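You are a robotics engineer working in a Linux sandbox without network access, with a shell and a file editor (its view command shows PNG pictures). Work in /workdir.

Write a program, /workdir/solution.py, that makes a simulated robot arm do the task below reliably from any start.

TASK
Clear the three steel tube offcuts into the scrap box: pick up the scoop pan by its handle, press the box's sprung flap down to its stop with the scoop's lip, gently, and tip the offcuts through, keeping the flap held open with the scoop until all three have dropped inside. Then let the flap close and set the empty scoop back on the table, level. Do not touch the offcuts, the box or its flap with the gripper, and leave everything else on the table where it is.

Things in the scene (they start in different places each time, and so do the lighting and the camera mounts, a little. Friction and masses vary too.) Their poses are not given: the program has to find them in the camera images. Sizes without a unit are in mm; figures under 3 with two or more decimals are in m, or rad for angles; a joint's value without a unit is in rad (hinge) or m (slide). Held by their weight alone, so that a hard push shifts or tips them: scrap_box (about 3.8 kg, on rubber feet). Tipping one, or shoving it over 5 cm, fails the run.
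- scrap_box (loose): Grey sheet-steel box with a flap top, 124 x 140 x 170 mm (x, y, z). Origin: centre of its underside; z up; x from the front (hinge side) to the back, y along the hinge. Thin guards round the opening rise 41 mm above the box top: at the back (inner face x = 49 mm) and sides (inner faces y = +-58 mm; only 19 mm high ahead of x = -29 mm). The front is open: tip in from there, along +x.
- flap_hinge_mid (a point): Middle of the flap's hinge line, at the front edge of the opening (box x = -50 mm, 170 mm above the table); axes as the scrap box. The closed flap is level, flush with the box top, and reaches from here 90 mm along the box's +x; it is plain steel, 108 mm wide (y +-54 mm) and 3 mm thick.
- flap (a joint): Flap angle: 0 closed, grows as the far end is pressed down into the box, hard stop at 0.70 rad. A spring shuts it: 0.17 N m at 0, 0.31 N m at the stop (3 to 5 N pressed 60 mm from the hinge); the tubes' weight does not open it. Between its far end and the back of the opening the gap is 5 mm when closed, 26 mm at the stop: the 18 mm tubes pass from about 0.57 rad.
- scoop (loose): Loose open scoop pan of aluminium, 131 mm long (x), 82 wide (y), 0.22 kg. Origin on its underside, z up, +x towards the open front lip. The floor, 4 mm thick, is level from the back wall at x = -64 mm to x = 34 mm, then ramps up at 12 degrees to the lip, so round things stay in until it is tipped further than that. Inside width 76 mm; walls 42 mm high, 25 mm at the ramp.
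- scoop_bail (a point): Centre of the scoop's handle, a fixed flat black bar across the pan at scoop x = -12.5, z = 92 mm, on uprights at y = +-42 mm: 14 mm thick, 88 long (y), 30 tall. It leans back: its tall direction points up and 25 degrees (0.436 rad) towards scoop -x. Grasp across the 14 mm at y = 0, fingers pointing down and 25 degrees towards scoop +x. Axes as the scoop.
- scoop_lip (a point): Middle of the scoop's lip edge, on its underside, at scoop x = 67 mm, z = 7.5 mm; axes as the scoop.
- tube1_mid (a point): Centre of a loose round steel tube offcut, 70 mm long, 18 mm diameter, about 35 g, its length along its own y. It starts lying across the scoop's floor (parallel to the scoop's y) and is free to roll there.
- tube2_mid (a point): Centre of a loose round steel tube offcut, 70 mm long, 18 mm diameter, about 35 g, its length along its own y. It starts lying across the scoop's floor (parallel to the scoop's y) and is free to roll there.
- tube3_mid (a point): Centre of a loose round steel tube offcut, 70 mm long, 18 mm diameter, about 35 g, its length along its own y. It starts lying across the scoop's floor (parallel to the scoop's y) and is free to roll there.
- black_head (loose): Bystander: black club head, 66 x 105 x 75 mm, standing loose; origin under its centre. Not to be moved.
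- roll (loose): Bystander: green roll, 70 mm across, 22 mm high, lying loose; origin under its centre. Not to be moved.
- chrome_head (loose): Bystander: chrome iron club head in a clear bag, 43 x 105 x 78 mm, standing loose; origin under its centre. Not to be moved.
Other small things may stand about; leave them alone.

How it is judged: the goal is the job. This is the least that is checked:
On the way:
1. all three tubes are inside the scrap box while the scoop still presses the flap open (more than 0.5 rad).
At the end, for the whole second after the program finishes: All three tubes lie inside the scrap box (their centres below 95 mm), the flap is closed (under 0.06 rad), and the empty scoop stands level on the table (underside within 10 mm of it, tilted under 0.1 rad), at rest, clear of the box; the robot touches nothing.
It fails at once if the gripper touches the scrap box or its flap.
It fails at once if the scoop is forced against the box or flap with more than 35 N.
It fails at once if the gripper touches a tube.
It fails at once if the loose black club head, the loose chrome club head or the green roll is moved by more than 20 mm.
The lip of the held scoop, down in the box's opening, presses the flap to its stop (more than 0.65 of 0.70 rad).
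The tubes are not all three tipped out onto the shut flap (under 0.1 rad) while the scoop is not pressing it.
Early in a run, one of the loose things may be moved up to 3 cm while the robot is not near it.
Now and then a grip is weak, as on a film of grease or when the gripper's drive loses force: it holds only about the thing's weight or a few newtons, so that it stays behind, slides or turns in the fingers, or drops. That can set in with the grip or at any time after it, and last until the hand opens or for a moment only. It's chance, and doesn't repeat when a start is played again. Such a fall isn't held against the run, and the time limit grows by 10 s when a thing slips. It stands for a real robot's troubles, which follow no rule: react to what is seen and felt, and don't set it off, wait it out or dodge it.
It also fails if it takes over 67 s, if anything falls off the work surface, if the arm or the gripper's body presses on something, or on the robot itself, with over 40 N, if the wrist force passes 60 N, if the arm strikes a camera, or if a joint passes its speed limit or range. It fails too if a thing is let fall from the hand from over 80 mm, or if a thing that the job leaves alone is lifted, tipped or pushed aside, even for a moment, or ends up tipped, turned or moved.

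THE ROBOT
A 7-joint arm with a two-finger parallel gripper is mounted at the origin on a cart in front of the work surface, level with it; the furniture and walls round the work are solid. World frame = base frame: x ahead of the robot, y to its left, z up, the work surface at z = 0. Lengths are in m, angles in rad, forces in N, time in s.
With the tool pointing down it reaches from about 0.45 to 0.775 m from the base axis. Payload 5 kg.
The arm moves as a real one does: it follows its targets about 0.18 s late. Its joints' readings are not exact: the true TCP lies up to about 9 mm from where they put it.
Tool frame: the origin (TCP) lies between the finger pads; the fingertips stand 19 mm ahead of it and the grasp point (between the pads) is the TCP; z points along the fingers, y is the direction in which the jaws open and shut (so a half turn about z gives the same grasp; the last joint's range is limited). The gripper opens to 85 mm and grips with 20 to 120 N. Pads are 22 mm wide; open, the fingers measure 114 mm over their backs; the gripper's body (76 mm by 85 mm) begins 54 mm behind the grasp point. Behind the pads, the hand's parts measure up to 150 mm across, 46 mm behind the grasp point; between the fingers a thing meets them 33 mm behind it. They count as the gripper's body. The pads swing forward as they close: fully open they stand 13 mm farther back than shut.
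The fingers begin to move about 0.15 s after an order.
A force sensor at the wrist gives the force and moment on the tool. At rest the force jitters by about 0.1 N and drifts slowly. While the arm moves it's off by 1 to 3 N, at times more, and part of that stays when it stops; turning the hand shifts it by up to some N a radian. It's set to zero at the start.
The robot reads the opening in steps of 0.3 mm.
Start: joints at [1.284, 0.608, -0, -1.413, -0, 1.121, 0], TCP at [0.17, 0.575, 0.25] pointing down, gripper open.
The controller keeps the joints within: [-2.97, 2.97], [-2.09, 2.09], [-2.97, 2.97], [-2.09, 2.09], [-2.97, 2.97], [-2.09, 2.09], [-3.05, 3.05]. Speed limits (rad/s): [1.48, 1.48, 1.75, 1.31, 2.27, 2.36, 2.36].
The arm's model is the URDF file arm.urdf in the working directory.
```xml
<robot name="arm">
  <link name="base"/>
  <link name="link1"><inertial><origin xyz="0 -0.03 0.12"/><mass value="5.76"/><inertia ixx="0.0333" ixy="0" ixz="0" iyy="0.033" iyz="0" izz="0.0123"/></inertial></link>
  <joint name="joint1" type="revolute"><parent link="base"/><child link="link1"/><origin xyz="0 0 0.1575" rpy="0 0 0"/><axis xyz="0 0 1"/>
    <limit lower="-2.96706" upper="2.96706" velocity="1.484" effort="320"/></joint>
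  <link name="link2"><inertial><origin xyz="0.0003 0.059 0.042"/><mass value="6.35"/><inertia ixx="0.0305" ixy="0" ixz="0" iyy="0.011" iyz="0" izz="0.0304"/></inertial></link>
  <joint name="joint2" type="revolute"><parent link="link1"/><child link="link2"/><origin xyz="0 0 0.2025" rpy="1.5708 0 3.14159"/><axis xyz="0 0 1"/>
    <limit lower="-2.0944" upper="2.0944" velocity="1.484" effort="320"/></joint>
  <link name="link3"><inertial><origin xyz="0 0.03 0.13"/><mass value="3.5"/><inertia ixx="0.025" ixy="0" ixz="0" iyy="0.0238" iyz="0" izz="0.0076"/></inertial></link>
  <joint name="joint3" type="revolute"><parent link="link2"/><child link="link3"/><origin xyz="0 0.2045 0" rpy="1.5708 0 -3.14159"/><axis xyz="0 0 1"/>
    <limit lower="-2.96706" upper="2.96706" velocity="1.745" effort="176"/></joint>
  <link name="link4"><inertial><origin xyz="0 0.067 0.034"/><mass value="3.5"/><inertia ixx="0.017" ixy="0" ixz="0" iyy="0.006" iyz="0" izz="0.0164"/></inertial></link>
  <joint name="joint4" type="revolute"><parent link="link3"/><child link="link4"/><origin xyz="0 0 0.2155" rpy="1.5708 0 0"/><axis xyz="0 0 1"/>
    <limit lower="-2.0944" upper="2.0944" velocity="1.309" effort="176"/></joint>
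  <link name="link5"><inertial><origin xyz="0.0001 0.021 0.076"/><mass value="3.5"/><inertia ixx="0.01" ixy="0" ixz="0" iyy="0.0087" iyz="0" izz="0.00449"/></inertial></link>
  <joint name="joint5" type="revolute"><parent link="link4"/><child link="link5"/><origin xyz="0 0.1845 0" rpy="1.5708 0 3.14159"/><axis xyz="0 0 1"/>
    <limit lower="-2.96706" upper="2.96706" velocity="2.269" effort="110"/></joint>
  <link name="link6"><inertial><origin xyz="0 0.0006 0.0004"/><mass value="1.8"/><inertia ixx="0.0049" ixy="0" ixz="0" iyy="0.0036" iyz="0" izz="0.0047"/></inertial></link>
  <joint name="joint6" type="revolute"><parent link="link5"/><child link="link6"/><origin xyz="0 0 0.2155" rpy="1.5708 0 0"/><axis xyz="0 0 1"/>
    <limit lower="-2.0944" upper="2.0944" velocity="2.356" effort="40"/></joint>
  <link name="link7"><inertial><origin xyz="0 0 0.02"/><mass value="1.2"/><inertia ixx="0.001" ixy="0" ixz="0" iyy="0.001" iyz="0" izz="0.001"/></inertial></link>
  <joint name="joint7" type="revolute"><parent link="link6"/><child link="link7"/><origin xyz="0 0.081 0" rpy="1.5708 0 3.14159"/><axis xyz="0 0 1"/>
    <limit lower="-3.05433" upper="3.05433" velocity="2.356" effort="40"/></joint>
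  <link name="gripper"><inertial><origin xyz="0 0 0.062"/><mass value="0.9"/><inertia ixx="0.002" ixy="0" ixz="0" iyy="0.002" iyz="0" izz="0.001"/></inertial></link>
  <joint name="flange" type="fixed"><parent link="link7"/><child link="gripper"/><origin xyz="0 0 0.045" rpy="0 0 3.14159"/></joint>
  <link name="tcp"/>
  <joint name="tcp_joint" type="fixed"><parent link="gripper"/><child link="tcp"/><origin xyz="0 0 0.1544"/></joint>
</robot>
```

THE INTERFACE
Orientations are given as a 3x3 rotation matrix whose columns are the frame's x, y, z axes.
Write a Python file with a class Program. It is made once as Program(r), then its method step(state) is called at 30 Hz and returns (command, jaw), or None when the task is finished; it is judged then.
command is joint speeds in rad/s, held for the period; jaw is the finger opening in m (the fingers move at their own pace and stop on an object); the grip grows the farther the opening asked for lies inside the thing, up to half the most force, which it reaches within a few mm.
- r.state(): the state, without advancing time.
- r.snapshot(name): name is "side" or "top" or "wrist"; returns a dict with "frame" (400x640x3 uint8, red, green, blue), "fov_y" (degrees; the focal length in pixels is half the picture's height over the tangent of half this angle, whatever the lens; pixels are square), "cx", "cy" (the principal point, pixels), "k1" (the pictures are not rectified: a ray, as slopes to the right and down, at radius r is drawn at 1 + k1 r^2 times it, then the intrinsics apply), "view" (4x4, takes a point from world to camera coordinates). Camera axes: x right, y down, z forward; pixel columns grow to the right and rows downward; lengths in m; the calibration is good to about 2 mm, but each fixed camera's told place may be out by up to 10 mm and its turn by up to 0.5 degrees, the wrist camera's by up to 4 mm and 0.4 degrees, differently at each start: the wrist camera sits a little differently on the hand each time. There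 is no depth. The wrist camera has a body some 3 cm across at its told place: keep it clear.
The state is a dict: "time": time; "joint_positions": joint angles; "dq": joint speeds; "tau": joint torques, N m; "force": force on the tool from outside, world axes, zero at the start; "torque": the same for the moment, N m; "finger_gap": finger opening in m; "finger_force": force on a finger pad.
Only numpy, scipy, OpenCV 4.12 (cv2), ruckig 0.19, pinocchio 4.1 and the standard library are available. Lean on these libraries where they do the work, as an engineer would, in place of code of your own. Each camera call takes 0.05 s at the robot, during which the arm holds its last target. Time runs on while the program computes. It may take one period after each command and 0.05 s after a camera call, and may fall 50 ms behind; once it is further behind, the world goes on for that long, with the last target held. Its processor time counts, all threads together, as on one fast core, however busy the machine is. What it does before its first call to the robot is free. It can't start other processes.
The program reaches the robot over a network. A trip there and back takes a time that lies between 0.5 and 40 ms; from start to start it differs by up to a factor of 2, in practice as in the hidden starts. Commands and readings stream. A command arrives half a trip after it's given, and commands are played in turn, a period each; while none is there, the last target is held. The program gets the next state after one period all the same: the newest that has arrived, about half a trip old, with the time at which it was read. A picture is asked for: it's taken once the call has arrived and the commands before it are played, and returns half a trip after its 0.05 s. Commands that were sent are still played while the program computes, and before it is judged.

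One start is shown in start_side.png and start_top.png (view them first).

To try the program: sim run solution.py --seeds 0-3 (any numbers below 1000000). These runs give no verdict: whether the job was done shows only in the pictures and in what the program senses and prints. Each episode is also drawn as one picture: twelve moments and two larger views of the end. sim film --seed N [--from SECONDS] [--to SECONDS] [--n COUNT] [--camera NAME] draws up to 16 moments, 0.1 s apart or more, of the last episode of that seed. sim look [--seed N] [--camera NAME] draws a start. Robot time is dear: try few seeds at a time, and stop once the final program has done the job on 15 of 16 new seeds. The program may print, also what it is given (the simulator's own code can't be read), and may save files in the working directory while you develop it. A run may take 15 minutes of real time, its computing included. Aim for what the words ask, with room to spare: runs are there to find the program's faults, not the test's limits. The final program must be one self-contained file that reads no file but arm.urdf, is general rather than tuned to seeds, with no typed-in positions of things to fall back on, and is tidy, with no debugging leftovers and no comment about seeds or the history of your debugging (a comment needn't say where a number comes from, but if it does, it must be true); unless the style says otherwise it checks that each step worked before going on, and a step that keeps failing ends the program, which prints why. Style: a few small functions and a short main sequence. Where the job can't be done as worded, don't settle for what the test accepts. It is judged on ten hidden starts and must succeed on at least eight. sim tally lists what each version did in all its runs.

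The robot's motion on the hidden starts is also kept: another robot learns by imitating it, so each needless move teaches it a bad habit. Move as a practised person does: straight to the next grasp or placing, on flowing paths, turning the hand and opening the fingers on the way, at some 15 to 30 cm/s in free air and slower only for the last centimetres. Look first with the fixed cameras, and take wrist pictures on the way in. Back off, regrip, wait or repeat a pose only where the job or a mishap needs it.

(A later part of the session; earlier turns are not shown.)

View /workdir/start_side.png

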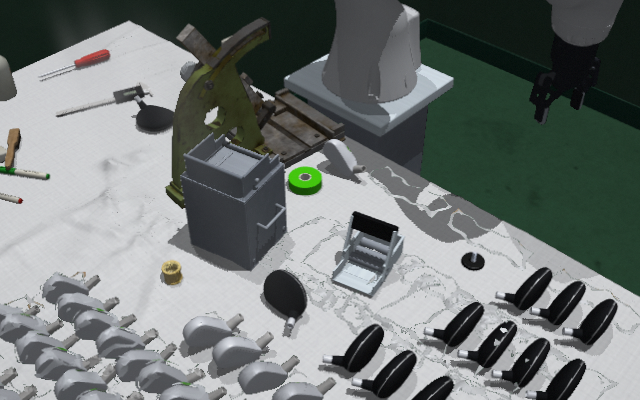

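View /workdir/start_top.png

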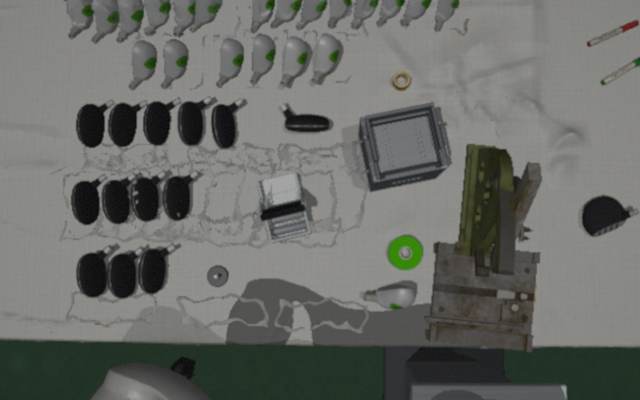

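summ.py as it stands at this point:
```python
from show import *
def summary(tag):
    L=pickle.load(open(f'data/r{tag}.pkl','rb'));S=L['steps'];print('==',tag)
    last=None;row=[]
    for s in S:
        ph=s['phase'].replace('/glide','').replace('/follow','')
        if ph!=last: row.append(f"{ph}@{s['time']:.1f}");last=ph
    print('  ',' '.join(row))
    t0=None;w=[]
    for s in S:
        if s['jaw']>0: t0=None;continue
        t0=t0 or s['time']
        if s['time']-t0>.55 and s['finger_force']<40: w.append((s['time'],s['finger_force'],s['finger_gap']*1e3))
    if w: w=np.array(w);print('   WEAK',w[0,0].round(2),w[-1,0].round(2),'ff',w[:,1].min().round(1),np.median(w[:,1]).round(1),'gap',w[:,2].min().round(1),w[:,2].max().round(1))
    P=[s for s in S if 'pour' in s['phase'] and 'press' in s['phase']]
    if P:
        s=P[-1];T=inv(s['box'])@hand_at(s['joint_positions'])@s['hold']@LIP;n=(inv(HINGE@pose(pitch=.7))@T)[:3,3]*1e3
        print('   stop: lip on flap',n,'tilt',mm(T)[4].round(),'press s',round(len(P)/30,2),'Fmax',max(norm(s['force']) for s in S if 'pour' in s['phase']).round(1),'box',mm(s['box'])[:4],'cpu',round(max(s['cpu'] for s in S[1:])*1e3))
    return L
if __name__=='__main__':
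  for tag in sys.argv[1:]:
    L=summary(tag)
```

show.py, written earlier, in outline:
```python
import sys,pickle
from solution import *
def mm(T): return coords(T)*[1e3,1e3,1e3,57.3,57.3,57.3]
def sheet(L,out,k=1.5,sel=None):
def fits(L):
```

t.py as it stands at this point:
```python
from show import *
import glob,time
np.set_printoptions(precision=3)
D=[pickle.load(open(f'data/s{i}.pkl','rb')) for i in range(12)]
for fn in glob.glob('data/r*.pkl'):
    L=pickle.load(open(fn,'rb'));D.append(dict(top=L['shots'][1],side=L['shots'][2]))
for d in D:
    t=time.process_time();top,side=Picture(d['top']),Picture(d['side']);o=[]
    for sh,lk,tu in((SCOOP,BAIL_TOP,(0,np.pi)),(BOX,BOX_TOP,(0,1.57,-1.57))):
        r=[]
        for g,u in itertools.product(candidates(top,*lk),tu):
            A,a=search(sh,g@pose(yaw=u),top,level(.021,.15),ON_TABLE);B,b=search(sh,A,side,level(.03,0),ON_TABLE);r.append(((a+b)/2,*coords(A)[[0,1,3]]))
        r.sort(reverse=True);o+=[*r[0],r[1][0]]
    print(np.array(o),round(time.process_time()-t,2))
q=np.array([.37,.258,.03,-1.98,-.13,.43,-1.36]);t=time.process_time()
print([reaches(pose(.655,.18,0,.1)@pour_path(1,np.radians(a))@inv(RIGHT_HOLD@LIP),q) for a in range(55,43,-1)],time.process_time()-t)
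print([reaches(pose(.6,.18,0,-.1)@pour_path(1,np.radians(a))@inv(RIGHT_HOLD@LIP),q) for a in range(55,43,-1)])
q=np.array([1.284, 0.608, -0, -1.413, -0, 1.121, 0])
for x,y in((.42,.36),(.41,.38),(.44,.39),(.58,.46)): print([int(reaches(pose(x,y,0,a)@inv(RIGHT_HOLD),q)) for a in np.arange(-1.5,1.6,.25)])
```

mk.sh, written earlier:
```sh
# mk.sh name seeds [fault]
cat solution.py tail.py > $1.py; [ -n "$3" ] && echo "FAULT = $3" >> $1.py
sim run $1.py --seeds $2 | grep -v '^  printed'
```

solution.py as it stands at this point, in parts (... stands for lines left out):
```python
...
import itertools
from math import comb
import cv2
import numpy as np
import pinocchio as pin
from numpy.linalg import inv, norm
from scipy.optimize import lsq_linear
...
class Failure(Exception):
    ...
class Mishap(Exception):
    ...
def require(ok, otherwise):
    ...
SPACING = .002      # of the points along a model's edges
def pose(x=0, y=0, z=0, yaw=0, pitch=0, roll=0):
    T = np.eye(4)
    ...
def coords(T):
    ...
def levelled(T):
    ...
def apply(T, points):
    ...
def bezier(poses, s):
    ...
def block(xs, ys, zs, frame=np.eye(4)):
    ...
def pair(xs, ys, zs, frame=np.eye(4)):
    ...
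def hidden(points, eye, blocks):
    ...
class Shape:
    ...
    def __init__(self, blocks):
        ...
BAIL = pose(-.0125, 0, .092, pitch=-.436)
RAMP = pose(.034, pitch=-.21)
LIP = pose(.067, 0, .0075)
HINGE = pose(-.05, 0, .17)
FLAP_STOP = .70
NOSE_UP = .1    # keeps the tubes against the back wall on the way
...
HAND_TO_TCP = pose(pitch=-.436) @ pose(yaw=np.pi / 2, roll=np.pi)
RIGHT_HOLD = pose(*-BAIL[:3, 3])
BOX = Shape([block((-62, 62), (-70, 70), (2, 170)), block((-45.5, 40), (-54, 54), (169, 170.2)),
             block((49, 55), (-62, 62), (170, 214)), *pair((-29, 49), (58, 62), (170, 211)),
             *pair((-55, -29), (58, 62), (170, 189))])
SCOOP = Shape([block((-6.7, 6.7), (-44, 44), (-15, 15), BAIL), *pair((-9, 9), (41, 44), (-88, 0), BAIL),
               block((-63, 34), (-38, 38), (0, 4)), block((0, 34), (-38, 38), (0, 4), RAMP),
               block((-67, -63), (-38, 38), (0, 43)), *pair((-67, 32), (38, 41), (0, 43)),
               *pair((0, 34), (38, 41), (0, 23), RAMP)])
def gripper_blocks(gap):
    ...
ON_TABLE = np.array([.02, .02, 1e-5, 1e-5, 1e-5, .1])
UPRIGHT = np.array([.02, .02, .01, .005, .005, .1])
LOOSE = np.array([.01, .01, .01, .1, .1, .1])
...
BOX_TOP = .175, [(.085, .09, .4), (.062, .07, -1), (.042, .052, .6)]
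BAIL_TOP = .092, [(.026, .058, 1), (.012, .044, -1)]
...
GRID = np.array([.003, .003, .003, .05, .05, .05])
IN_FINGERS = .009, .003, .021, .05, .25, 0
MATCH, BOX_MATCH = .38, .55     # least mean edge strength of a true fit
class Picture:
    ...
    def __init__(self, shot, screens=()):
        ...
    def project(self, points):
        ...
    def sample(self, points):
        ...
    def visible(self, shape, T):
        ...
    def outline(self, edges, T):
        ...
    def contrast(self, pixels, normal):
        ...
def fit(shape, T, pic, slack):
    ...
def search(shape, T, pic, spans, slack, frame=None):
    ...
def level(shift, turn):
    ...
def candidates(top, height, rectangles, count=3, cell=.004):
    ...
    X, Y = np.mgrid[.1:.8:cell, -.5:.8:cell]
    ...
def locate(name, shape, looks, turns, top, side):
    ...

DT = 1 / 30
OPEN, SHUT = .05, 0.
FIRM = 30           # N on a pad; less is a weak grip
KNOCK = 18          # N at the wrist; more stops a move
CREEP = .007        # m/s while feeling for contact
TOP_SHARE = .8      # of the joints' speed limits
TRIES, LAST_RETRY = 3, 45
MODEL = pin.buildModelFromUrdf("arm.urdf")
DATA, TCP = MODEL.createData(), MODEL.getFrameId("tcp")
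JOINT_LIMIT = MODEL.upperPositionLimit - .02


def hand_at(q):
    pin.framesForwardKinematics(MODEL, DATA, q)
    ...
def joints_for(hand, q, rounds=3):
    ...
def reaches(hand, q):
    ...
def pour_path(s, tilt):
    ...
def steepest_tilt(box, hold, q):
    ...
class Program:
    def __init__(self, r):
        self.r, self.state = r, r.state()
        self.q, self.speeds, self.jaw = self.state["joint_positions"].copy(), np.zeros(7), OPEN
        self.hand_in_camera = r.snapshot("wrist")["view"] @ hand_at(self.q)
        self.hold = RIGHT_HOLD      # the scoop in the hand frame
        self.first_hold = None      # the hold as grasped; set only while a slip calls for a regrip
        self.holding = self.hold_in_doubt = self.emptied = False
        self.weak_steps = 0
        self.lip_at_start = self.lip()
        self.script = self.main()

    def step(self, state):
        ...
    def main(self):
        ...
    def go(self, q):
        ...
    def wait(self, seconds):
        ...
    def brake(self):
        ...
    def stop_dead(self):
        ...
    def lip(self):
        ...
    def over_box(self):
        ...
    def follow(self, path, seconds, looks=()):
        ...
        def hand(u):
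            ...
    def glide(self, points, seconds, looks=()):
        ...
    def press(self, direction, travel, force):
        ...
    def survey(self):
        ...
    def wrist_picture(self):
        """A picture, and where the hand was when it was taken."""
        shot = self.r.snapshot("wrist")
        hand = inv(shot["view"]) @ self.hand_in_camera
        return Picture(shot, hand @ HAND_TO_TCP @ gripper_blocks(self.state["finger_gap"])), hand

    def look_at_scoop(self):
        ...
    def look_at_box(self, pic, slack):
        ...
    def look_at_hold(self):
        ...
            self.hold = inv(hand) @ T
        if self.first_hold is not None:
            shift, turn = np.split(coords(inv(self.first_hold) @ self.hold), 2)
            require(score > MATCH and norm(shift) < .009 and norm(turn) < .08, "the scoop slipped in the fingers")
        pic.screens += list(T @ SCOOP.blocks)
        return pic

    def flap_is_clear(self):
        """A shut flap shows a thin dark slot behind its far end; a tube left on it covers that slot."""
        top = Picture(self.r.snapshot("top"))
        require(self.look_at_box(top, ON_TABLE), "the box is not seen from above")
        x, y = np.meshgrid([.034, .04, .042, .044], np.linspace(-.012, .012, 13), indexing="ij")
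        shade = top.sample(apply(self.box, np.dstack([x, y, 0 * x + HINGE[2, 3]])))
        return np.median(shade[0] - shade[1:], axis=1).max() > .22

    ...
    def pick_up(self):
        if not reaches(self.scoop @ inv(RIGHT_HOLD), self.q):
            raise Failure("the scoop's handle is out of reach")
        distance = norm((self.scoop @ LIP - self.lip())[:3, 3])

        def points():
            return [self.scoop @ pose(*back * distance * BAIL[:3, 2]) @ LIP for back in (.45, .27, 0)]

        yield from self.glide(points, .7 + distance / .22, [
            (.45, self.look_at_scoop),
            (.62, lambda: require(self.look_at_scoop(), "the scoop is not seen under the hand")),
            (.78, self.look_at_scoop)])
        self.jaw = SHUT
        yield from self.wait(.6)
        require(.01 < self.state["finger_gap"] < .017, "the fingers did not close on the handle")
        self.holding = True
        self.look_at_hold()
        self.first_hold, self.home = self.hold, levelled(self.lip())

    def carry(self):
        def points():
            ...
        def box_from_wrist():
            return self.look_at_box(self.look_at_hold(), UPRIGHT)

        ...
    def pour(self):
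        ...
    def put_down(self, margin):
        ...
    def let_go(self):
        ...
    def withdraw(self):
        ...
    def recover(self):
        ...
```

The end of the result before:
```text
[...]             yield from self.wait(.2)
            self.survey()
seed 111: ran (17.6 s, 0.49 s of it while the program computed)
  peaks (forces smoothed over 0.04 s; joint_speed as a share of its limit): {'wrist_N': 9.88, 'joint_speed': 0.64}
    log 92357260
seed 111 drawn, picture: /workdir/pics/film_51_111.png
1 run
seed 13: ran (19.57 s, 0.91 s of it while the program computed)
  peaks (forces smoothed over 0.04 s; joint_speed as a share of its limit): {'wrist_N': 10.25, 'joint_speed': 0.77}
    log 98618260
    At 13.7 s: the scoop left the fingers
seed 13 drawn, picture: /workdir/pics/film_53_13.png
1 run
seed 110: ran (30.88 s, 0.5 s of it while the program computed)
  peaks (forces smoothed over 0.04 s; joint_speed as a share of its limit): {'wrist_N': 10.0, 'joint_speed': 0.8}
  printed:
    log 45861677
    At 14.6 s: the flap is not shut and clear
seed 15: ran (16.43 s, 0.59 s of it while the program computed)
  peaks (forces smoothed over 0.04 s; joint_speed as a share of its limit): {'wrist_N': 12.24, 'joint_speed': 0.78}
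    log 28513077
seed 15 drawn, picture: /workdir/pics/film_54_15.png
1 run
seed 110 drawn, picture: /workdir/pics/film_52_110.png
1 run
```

```bash
cd /workdir; python summ.py 92357260 28513077 45861677 98618260| grep -v pick_up;python show.py 28513077 7.3 8.7 2 b | tail -21 | cut -c1-110; sim film --seed 15 --from 7.5 --to 9.0 --n 16 --camera wrist; python - <<'E'
import cv2,numpy as np
cv2.imwrite('pics/a.png',np.vstack([cv2.imread(f'pics/{f}.png')[675:] for f in('film_51_111','film_53_13','film_52_110')]))
E
```

View /workdir/pics/part_2_15.png

View /workdir/pics/a.png

```text
== 92357260
   stop: lip on flap [59.3  0.1 -5.4] tilt 55.0 press s 1.07 Fmax 10.7 box [552.1 153.1   4.8   6.1] cpu 77
== 28513077
   stop: lip on flap [59.8  0.3  1.1] tilt 54.0 press s 0.1 Fmax 13.1 box [631.0 203.4   2.5 -12.2] cpu 82
== 45861677
   stop: lip on flap [58.6  0.1 -4.9] tilt 52.0 press s 1.07 Fmax 10.9 box [647.4 143.2   5.6   1.4] cpu 98
== 98618260
   WEAK 13.29 13.92 ff 0.0 0.0 gap 0.0 18.0
   stop: lip on flap [59.2  0.1 -5.4] tilt 55.0 press s 1.07 Fmax 11.7 box [624.2 163.9   5.9  -5.5] cpu 557
7.33 carry/glide/follow/go  [ 23.8   0.2 204.6  -0.1  -5.7   0.0] F [-0.1 -0.3 -2.8] M [16.9 81.5  0.8] gap 13
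7.39 carry/glide/follow/go  [ 24.2   0.0 201.4  -0.0  -5.7   0.0] F [ 0.1 -0.4 -2.7] M [15.3 81.6  1.1] gap 13
7.46 carry/glide/follow/go  [ 24.4  -0.0 198.7  -0.0  -5.7  -0.0] F [ 0.0 -0.2 -2.6] M [15.0 82.7 -0.0] gap 13
7.53 pour/follow/go         [ 24.6  -0.1 196.6  -0.0  -5.7  -0.0] F [-0.2  0.3 -2.5] M [17.3 82.7  0.3] gap 13
7.59 pour/follow/go         [ 24.7  -0.1 195.3  -0.0  -5.7  -0.0] F [-0.1 -0.1 -2.8] M [15.5 81.6  1.0] gap 13
7.66 pour/follow/go         [ 24.7  -0.1 194.5  -0.0  -5.7  -0.0] F [-0.7  0.0 -2.3] M [17.1 82.1  1.3] gap 13
7.72 pour/follow/go         [ 24.7  -0.1 193.8   0.0  -5.5  -0.0] F [-0.6 -0.0 -2.6] M [15.1 82.7  0.7] gap 13
7.79 pour/follow/go         [ 24.8  -0.1 193.1   0.0  -5.2  -0.0] F [-0.6 -0.2 -2.4] M [16.0 83.2  0.9] gap 13
7.86 pour/follow/go         [ 24.9  -0.1 192.0   0.0  -4.6  -0.0] F [ 0.1 -0.8 -2.1] M [15.5 81.8  0.7] gap 13
7.92 pour/follow/go         [ 25.0  -0.2 190.5  -0.0  -3.7  -0.1] F [-0.2 -0.3 -2.0] M [15.6 79.6  0.7] gap 13
7.99 pour/follow/go         [ 25.1  -0.3 188.6  -0.0  -2.6  -0.1] F [-1.0  0.4 -2.5] M [14.3 73.6  0.8] gap 13
8.06 pour/follow/go         [ 25.2  -0.4 186.4  -0.0  -1.3  -0.1] F [-0.6  0.7 -1.3] M [13.3 71.2  0.9] gap 13
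8.12 pour/follow/go         [ 25.1  -0.6 183.8  -0.1   0.3  -0.1] F [-1.6  1.0 -2.5] M [12.4 65.7 -0.2] gap 13
8.19 pour/follow/go         [ 25.1  -0.7 181.2  -0.1   2.1  -0.2] F [-0.5 -0.0 -1.5] M [11.1 61.8 -0.0] gap 13
8.26 pour/follow/go         [ 24.9  -0.8 178.3  -0.1   4.1  -0.2] F [-0.7  0.4 -2.2] M [10.7 54.9  0.5] gap 13
8.32 pour/follow/go         [ 24.4  -0.9 175.3  -0.2   6.2  -0.2] F [-2.0  0.8 -1.1] M [ 9.0 35.3  5.7] gap 13
8.39 pour/follow/go         [ 24.1  -0.8 172.4  -0.2   8.4  -0.2] F [-0.3 -0.6  2.0] M [-22.4 -12.7   1.6] gap
8.46 pour/follow/go         [ 23.5  -0.8 169.3  -0.2  10.8  -0.2] F [ 0.0 -0.9  3.3] M [-24.0 -21.6   4.7] gap
8.53 pour/follow/go         [ 22.6  -0.8 166.2  -0.2  13.3  -0.2] F [ 0.3 -1.3  2.8] M [-30.4 -33.4   3.0] gap
8.59 pour/follow/go         [ 21.6  -0.6 163.1  -0.2  15.9  -0.2] F [ 0.4 -0.3  2.3] M [-34.4 -44.2   4.9] gap
8.66 pour/follow/go         [ 20.4  -0.5 160.1  -0.2  18.6  -0.2] F [1.5 0.3 3.2] M [-30.3 -57.7   6.2] gap 13
picture: /workdir/pics/part_2_15.png
```

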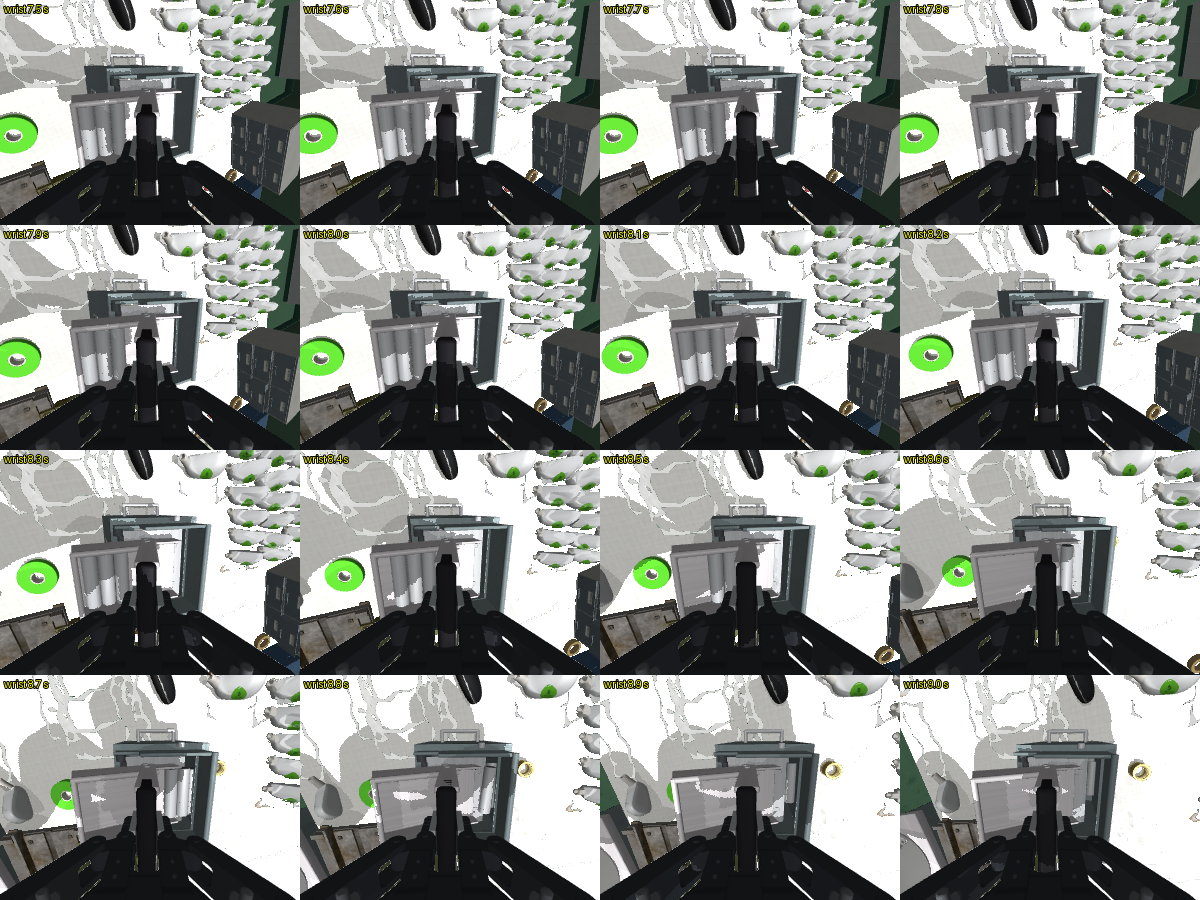

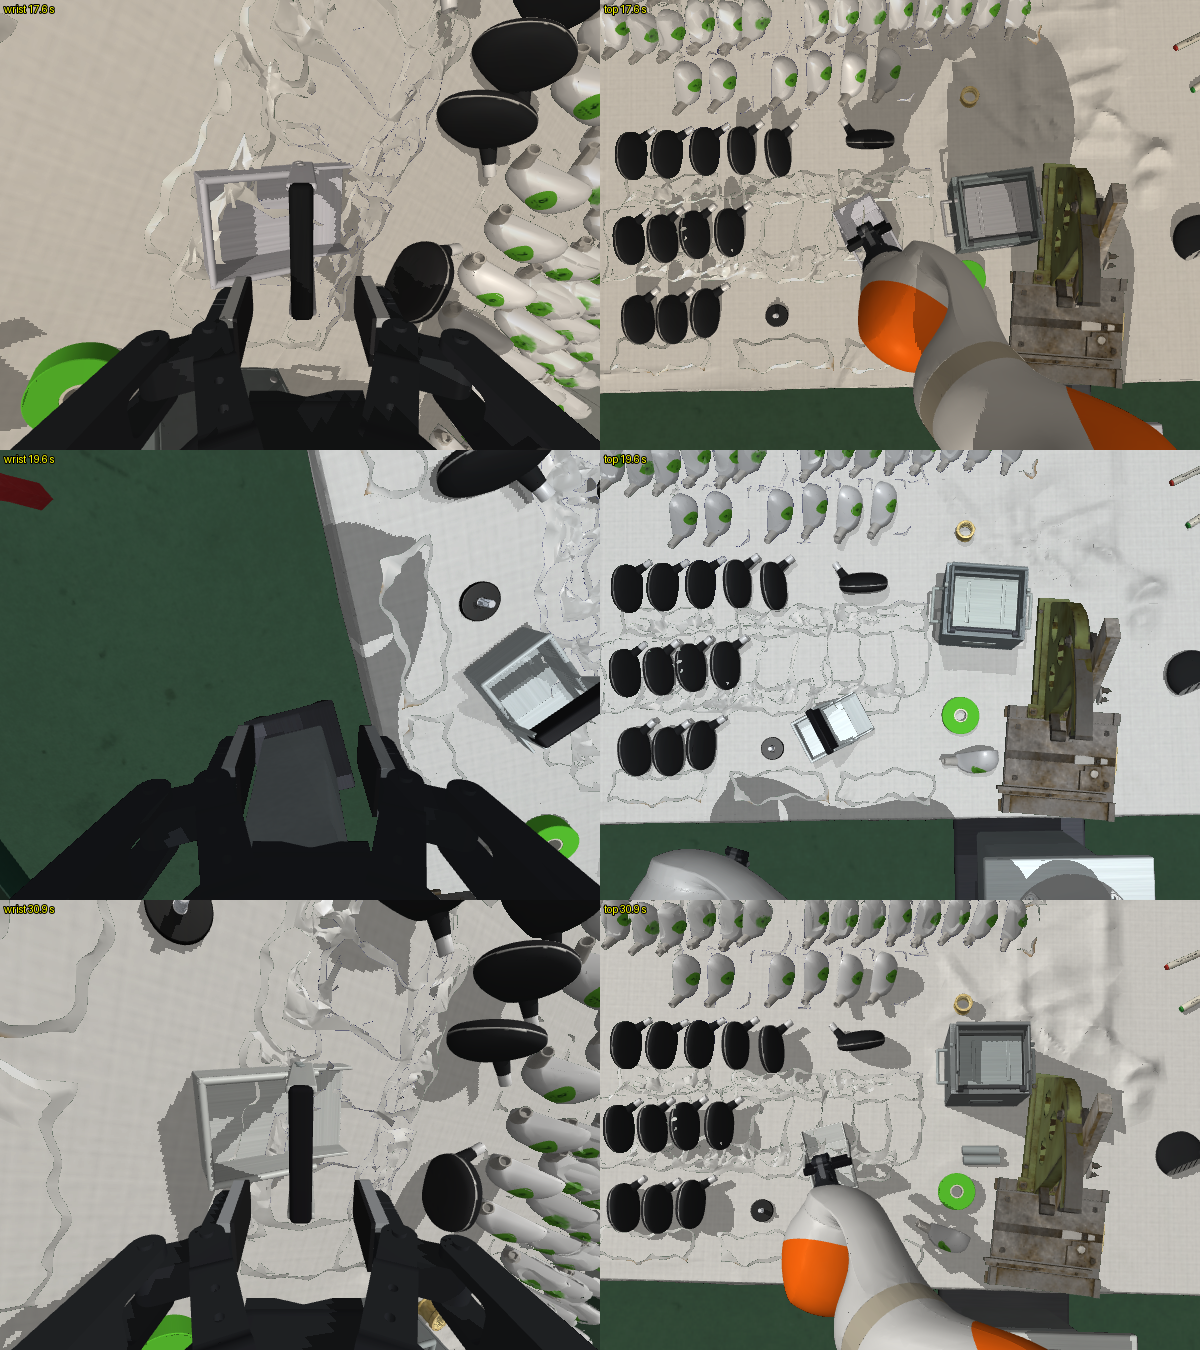

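```bash
cd /workdir; python show.py 28513077 9.3 10.6 2 | cut -c1-140; python - <<'E'
from show import *
L=pickle.load(open('data/r28513077.pkl','rb'));sheet(L,'pics/a.png',2.5,[9,10,11,8])
E
```

View /workdir/pics/a.png

```text
3 2.0 wrist scoop [506.5 383.1  -5.8  -1.8  -0.2  -0.0] 0.65 [ 182.5  -47.8 -129.0    4.2   -7.3   -0.6]
4 2.5 wrist scoop [505.0 384.8  -3.8  -1.9  -0.4   0.1] 0.71 [  76.4  -13.4 -103.5    1.0   -2.1    0.0]
5 3.0 wrist scoop [503.1 386.1  -1.9  -2.1  -0.3  -0.2] 0.68 [ 24.6   0.2 -50.4  -0.1  -0.5  -0.2]
6 4.2 wrist scoop [498.5 386.5   3.7  -2.1  -0.6  -0.9] 0.62 [-4.9  0.2  5.4  0.0 -0.5 -0.9]
7 4.7 wrist scoop [497.8 386.3  34.7  -2.2  -1.0  -0.6] 0.64 [-5.5  0.3  4.6 -0.1 -0.1 -0.7]
8 5.7 side box [624.2 210.8  -0.0 -12.0   0.0  -0.0] 0.71 
9 6.5 wrist scoop [573.6 239.2 241.7 -10.8  -5.7  -0.1] 0.66 [-5.4  0.1  4.1 -0.1 -0.1 -0.8]
9 6.5 wrist box [630.6 202.5   2.4 -12.3  -0.1   0.1] 0.7 
10 6.9 wrist scoop [584.1 220.8 217.6 -11.9  -5.7  -0.0] 0.66 [-5.4  0.2  4.0 -0.1 -0.1 -0.7]
10 6.9 wrist box [631.0 203.4   2.5 -12.2  -0.1   0.3] 0.76 
11 10.2 wrist scoop [583.4 211.9 184.8 -13.0  54.3  -1.7] 0.62 [-5.1 -2.0  4.0 -0.6 -0.1 -1.9]
12 12.5 wrist scoop [501.7 380.3 141.3  -2.5   0.2  -0.1] 0.67 [-5.4 -1.8  4.3 -0.6 -0.1 -1.9]
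13 15.0 wrist scoop [498.5 386.3   0.4  -2.5  -0.2  -0.2] 0.65 [ 17.9  -2.4 -48.1  -0.9  -0.3  -2.1]
14 15.0 top box [626.9 208.5   2.5 -11.3  -0.0  -0.0] 0.75 
9.32 pour/follow/go         [  4.2   0.5 137.8  -0.1  44.4  -0.0] F [ 3.5 -1.1  1.5] M [ -34.4 -120.3    1.8] gap 13.1 ff 70 cpu 0
9.39 pour/follow/go         [  2.7   0.7 136.6  -0.1  46.4  -0.0] F [ 2.8 -0.7  1.6] M [ -36.5 -124.3    4.5] gap 13.1 ff 70 cpu 0
9.46 pour/follow/go         [  1.3   0.6 135.5  -0.1  48.3  -0.0] F [ 2.7 -0.6  1.1] M [ -36.8 -130.1    6.4] gap 13.1 ff 70 cpu 0
9.53 pour/follow/go         [  0.1   0.6 134.6  -0.1  49.9  -0.0] F [ 3.1 -0.5  2.0] M [ -40.3 -131.8    4.9] gap 13.1 ff 70 cpu 0
9.59 pour/follow/go         [ -1.1   0.7 133.8  -0.1  51.4   0.0] F [ 3.1 -0.9  1.0] M [ -38.5 -138.2    7.0] gap 13.1 ff 70 cpu 0
9.66 pour/follow/go         [ -2.1   0.6 133.2  -0.0  52.6   0.0] F [ 3.2 -0.6  1.0] M [ -34.3 -143.9    8.7] gap 13.1 ff 70 cpu 0
9.72 pour/follow/go         [ -2.9   0.4 132.6  -0.0  53.5   0.0] F [ 3.8 -0.7  1.6] M [ -30.5 -151.4    7.2] gap 13.1 ff 70 cpu 0
9.79 pour/press/go          [ -3.5   0.4 132.3  -0.0  54.2   0.0] F [ 6.6 -0.9  6.2] M [ -23.2 -161.7   -0.4] gap 13.1 ff 71 cpu 1
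9.86 pour/wait/go           [ -3.8   0.3 132.3   0.0  54.5   0.1] F [7.8 0.1 8.7] M [ -13.5 -173.4   -6.1] gap 13.1 ff 72 cpu 0
9.93 pour/wait/go           [ -3.8   0.3 132.2   0.0  54.6   0.1] F [ 7.8 -0.0  9.6] M [ -10.7 -157.1   -6.5] gap 13.1 ff 72 cpu 0
9.99 pour/wait/go           [ -3.6   0.3 132.3   0.0  54.5   0.1] F [ 6.2 -0.1  6.7] M [ -24.4 -160.8   -0.7] gap 13.1 ff 72 cpu 0
10.06 pour/wait/go           [ -3.4   0.4 132.5   0.0  54.4   0.1] F [ 5.5 -0.3  4.6] M [ -27.8 -157.3    3.6] gap 13.1 ff 71 cpu 0
10.12 pour/wait/go           [ -3.3   0.4 132.5   0.0  54.4   0.1] F [ 4.5 -0.4  4.2] M [ -31.8 -154.9    2.7] gap 13.1 ff 71 cpu 0
10.25 t_down/glide/follow/go [ -3.0  -2.1 132.3  -0.8  54.2  -1.7] F [ 4.5 -0.5  4.4] M [ -31.4 -148.2    2.4] gap 13.1 ff 71 cpu 1
10.32 t_down/glide/follow/go [ -3.0  -2.1 132.3  -0.8  54.2  -1.7] F [ 4.9 -0.4  3.8] M [ -32.8 -152.8    2.7] gap 13.1 ff 71 cpu 0
10.38 t_down/glide/follow/go [ -3.1  -2.1 132.7  -0.8  54.1  -1.7] F [ 3.3 -0.4  0.9] M [ -39.0 -145.0    7.6] gap 13.1 ff 70 cpu 1
10.45 t_down/glide/follow/go [ -3.1  -2.1 134.4  -0.8  53.8  -1.7] F [ 3.8 -1.3  0.4] M [ -40.2 -141.9    8.4] gap 13.1 ff 70 cpu 0
10.52 t_down/glide/follow/go [ -3.0  -2.0 138.0  -0.8  53.3  -1.7] F [ 3.0 -1.6  1.3] M [ -37.8 -132.0    8.2] gap 13.1 ff 70 cpu 0
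10.58 t_down/glide/follow/go [ -2.9  -1.9 143.4  -0.8  52.4  -1.6] F [ 3.1 -0.4  0.7] M [ -34.8 -119.3    3.3] gap 13.1 ff 70 cpu 1
```

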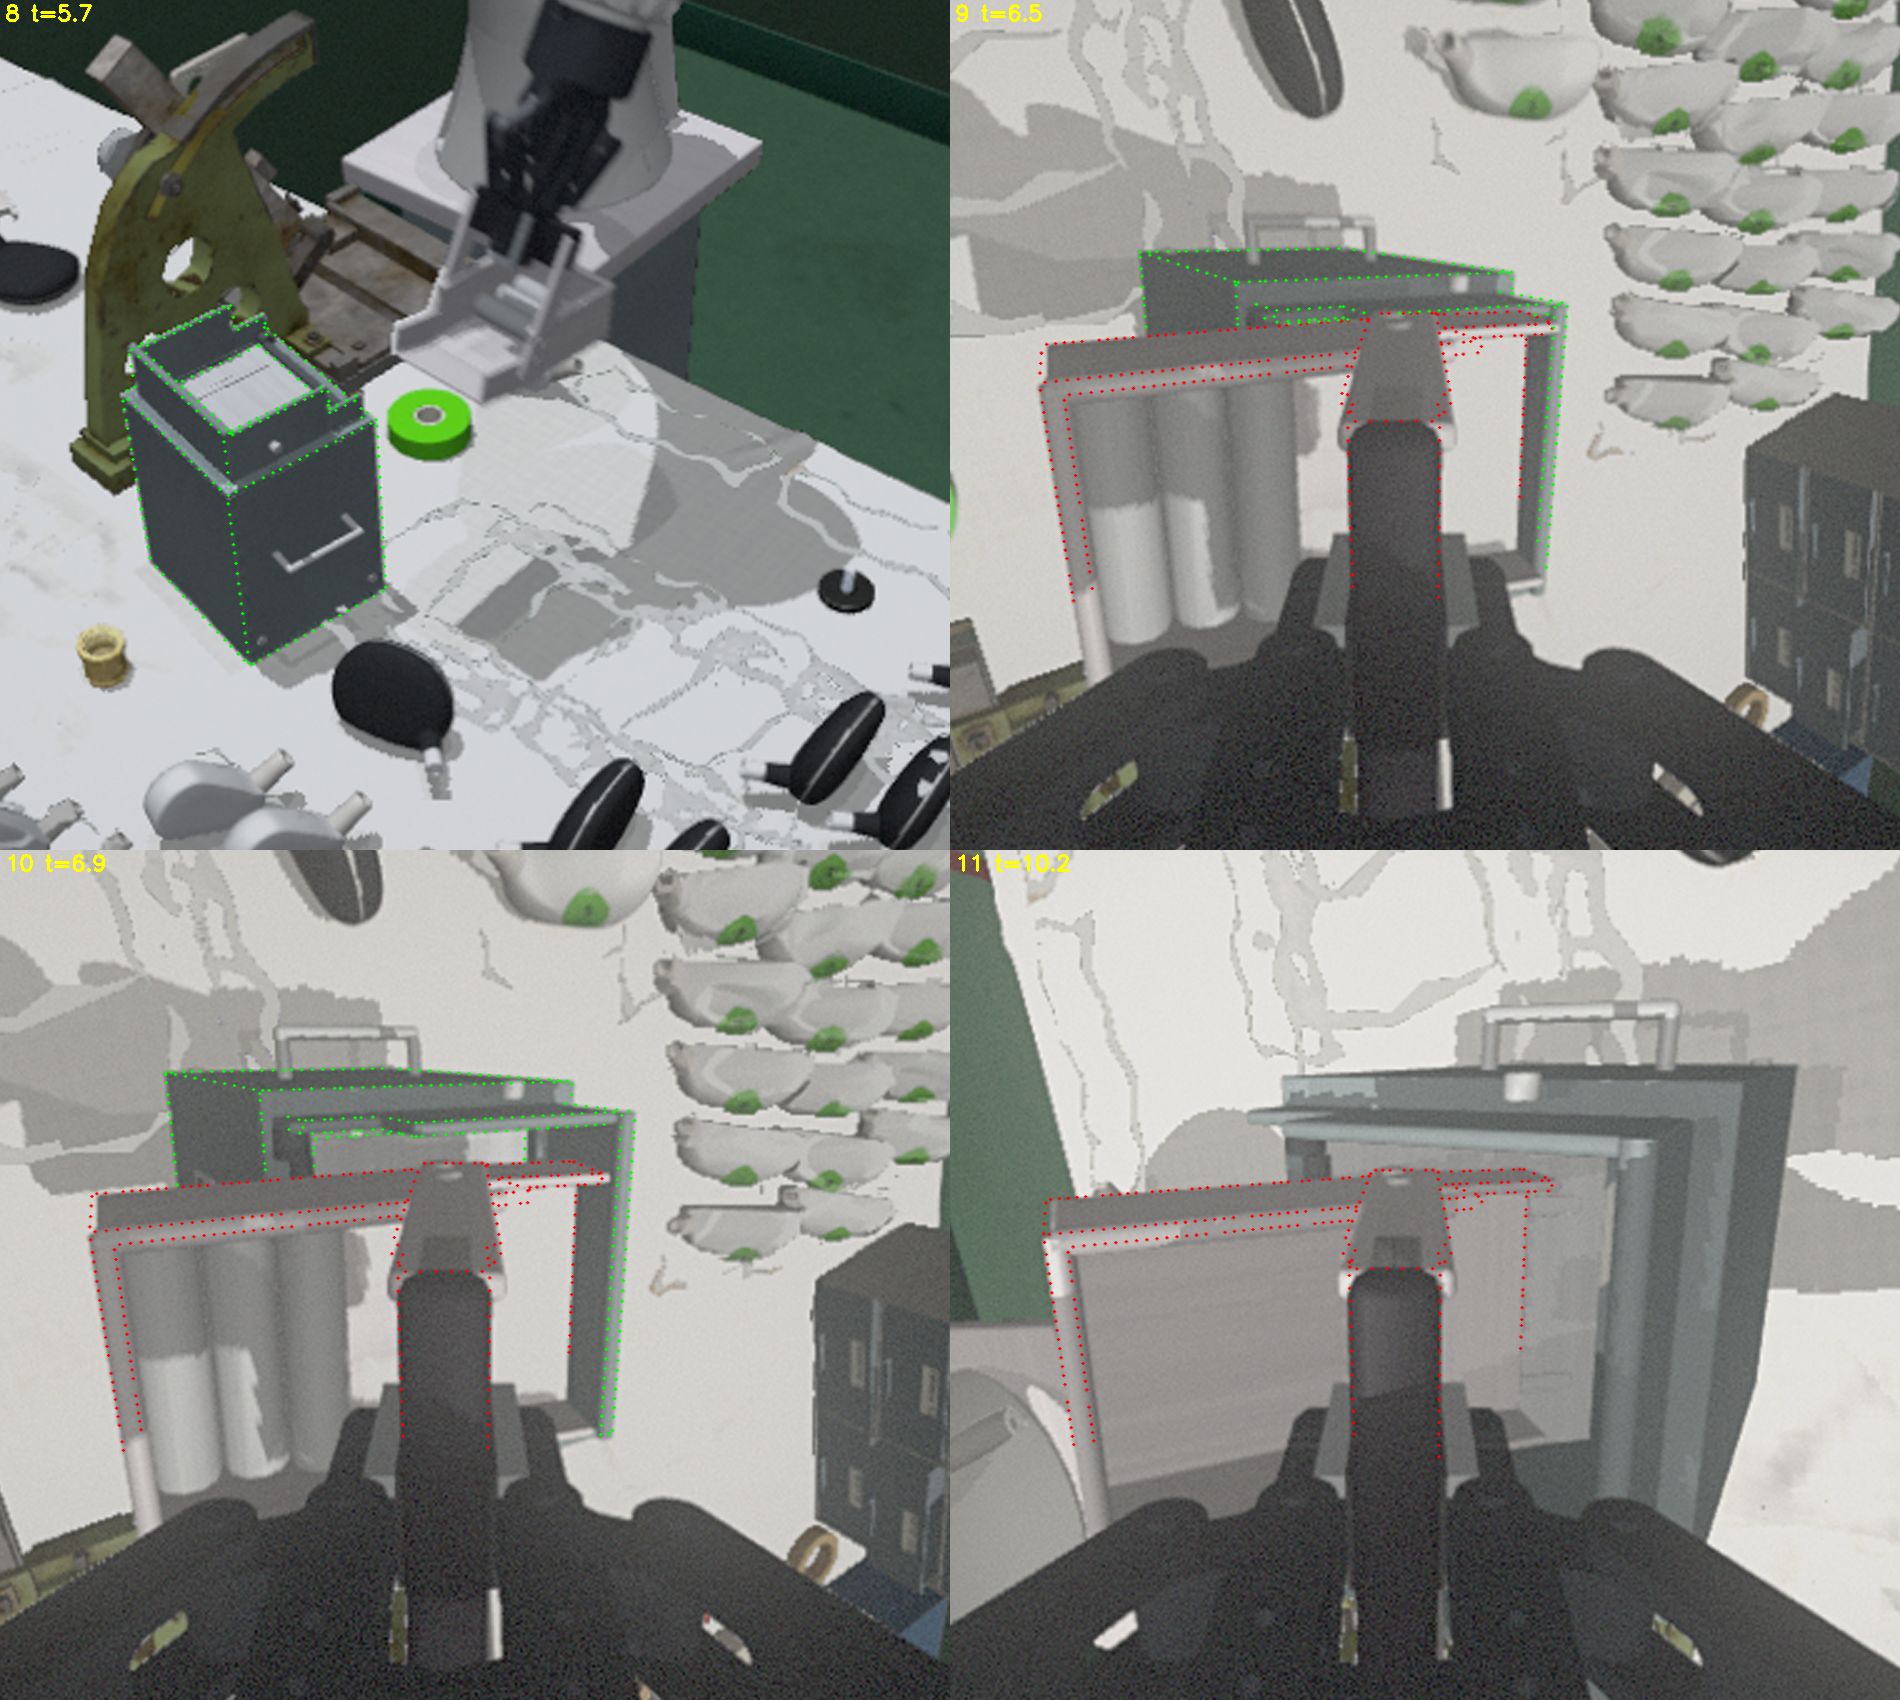

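```bash
cd /workdir; cat > t.py <<'E'
from show import *
import glob
R=[]
for fn in glob.glob('data/r*.pkl')+glob.glob('old/r*.pkl'):
    L=pickle.load(open(fn,'rb'));P=[s for s in L['steps'] if 'pour' in s['phase'] and 'press' in s['phase']]
    if not P or P[-1]['finger_force']<40 or 'go' not in P[-1]['phase']: continue
    s=P[-1];T=inv(s['box'])@hand_at(s['joint_positions'])@s['hold']@LIP;n=(inv(HINGE@pose(pitch=.7))@T)[2,3]*1e3
    b=(inv(HAND_TO_TCP)@s['hold']@BAIL)[:3,3]*1e3;R.append((b[1],b[2],n))
R=np.array(R);print(R[np.argsort(R[:,0])].T);A=np.c_[R[:,0],R[:,0]*0+1];c=np.linalg.lstsq(A,R[:,2])[0];print(c.tolist(),R[:,2].std(),(R[:,2]-A@c).std())
E
python t.py
```

```text
[[-3.3 -2.2 -1.3 -0.9 -0.2 -0.1 -0.0  0.4  0.4  0.6  0.8  0.8  1.1  1.1  1.3  1.4  1.7  2.0  2.2  2.3  3.8  3.9]
 [-5.9  1.2 -4.0 -3.0 -3.6 -4.5 -3.2 -2.5 -3.1 -2.8 -1.2 -0.8 -0.9  0.2 -2.1 -0.7 -1.4 -1.1 -2.3 -1.4 -1.2 -0.9]
 [ 1.1 -3.7 -4.7 -3.4 -7.5 -4.2 -5.9 -4.9 -5.5 -4.7 -4.9 -5.4 -5.2 -5.2 -7.7 -5.3 -5.3 -6.9 -5.4 -6.7 -7.1 -7.2]]
[-0.8076883591036088, -4.68388152670662] 1.7971731869834933 1.1755547816620315
```

```bash
cd /workdir; python - <<'E'
s=open('solution.py').read()
s=s.replace('''        return Picture(shot, hand @ HAND_TO_TCP @ gripper''','''        shot = dict(shot, view=self.hand_in_camera @ inv(hand @ self.camera_shift))
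        return Picture(shot, hand @ HAND_TO_TCP @ gripper''')
s=s.replace('''        self.hold = RIGHT_HOLD      #''','''        self.camera_shift = pose()  # of the wrist camera from its told place, in the hand frame
        self.hold = RIGHT_HOLD      #''')
s=s.replace('''        self.look_at_hold()
        self.first_hold, self.home''','''        self.look_at_hold()
        self.centre_camera()
        self.first_hold, self.home''')
s=s.replace('''    def flap_is_clear(''','''    def centre_camera(self):
        """The gripped handle lies midway between the pads, so any offset seen across them is the camera's."""
        across = HAND_TO_TCP[:3, 1]
        shift = pose(*-across * (across @ (self.hold @ BAIL)[:3, 3]))
        self.camera_shift, self.hold = shift @ self.camera_shift, shift @ self.hold

    def flap_is_clear(''')
s=s.replace("TRIES, LAST_RETRY = 3, 45\n","TRIES = 3           # for each kind of mishap\nLAST_RETRY = 45     # s; a later one would not end in time\n")
open('solution.py','w').write(s)
E
mv data/r*.pkl old/; sh mk.sh d0 15 & sh mk.sh d1 107 "(4.0,99,.0141)"; wait; python summ.py $(ls data | grep ^r | tr -d 'r.pkl')
```

```text
seed 15: ran (16.64 s, 0.43 s of it while the program computed)
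  peaks (forces smoothed over 0.04 s; joint_speed as a share of its limit): {'wrist_N': 9.6, 'joint_speed': 0.79}
    log 7486191
seed 15 drawn, picture: /workdir/pics/film_55_15.png
1 run
seed 107: ran (25.86 s, 0.45 s of it while the program computed)
  peaks (forces smoothed over 0.04 s; joint_speed as a share of its limit): {'wrist_N': 9.99, 'joint_speed': 0.73}
    log 7719241
    At 4.5 s: the grip is weak
seed 107 drawn, picture: /workdir/pics/film_56_107.png
1 run
== 7486191
   pick_up/go@0.1 pick_up/wait/go@3.4 carry/go@4.0 pour/go@7.4 pour/press/go@9.6 pour/press/stop_dead/go@10.0 pour/wait/go@10.0 put_down/go@10.3 put_down/press/go@13.3 put_down/press/stop_dead/go@14.3 put_down/let_go/wait/go@14.3 withdraw/go@14.6 @15.2
   stop: lip on flap [59.2  0.1 -1.0] tilt 55.0 press s 0.43 Fmax 10.6 box [633.5 202.8   4.3 -12.2] cpu 62
== 7719241
   pick_up/go@0.1 pick_up/wait/go@3.3 carry/go@3.9 recover/brake/go@4.5 recover/put_down/go@4.7 recover/put_down/press/go@6.7 recover/put_down/let_go/wait/go@10.0 pick_up/go@10.3 pick_up/wait/go@11.5 carry/go@12.1 pour/go@15.4 pour/press/go@17.6 pour/press/stop_dead/go@18.8 pour/wait/go@18.9 put_down/go@19.2 put_down/press/go@22.7 put_down/press/stop_dead/go@23.5 put_down/let_go/wait/go@23.5 withdraw/go@23.9 @24.4
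   WEAK 4.19 9.93 ff 0.0 0.0 gap 14.0 14.0
   stop: lip on flap [59.2  0.0 -6.6] tilt 55.0 press s 1.23 Fmax 10.9 box [601.6 138.8   1.9   8.1] cpu 62
```

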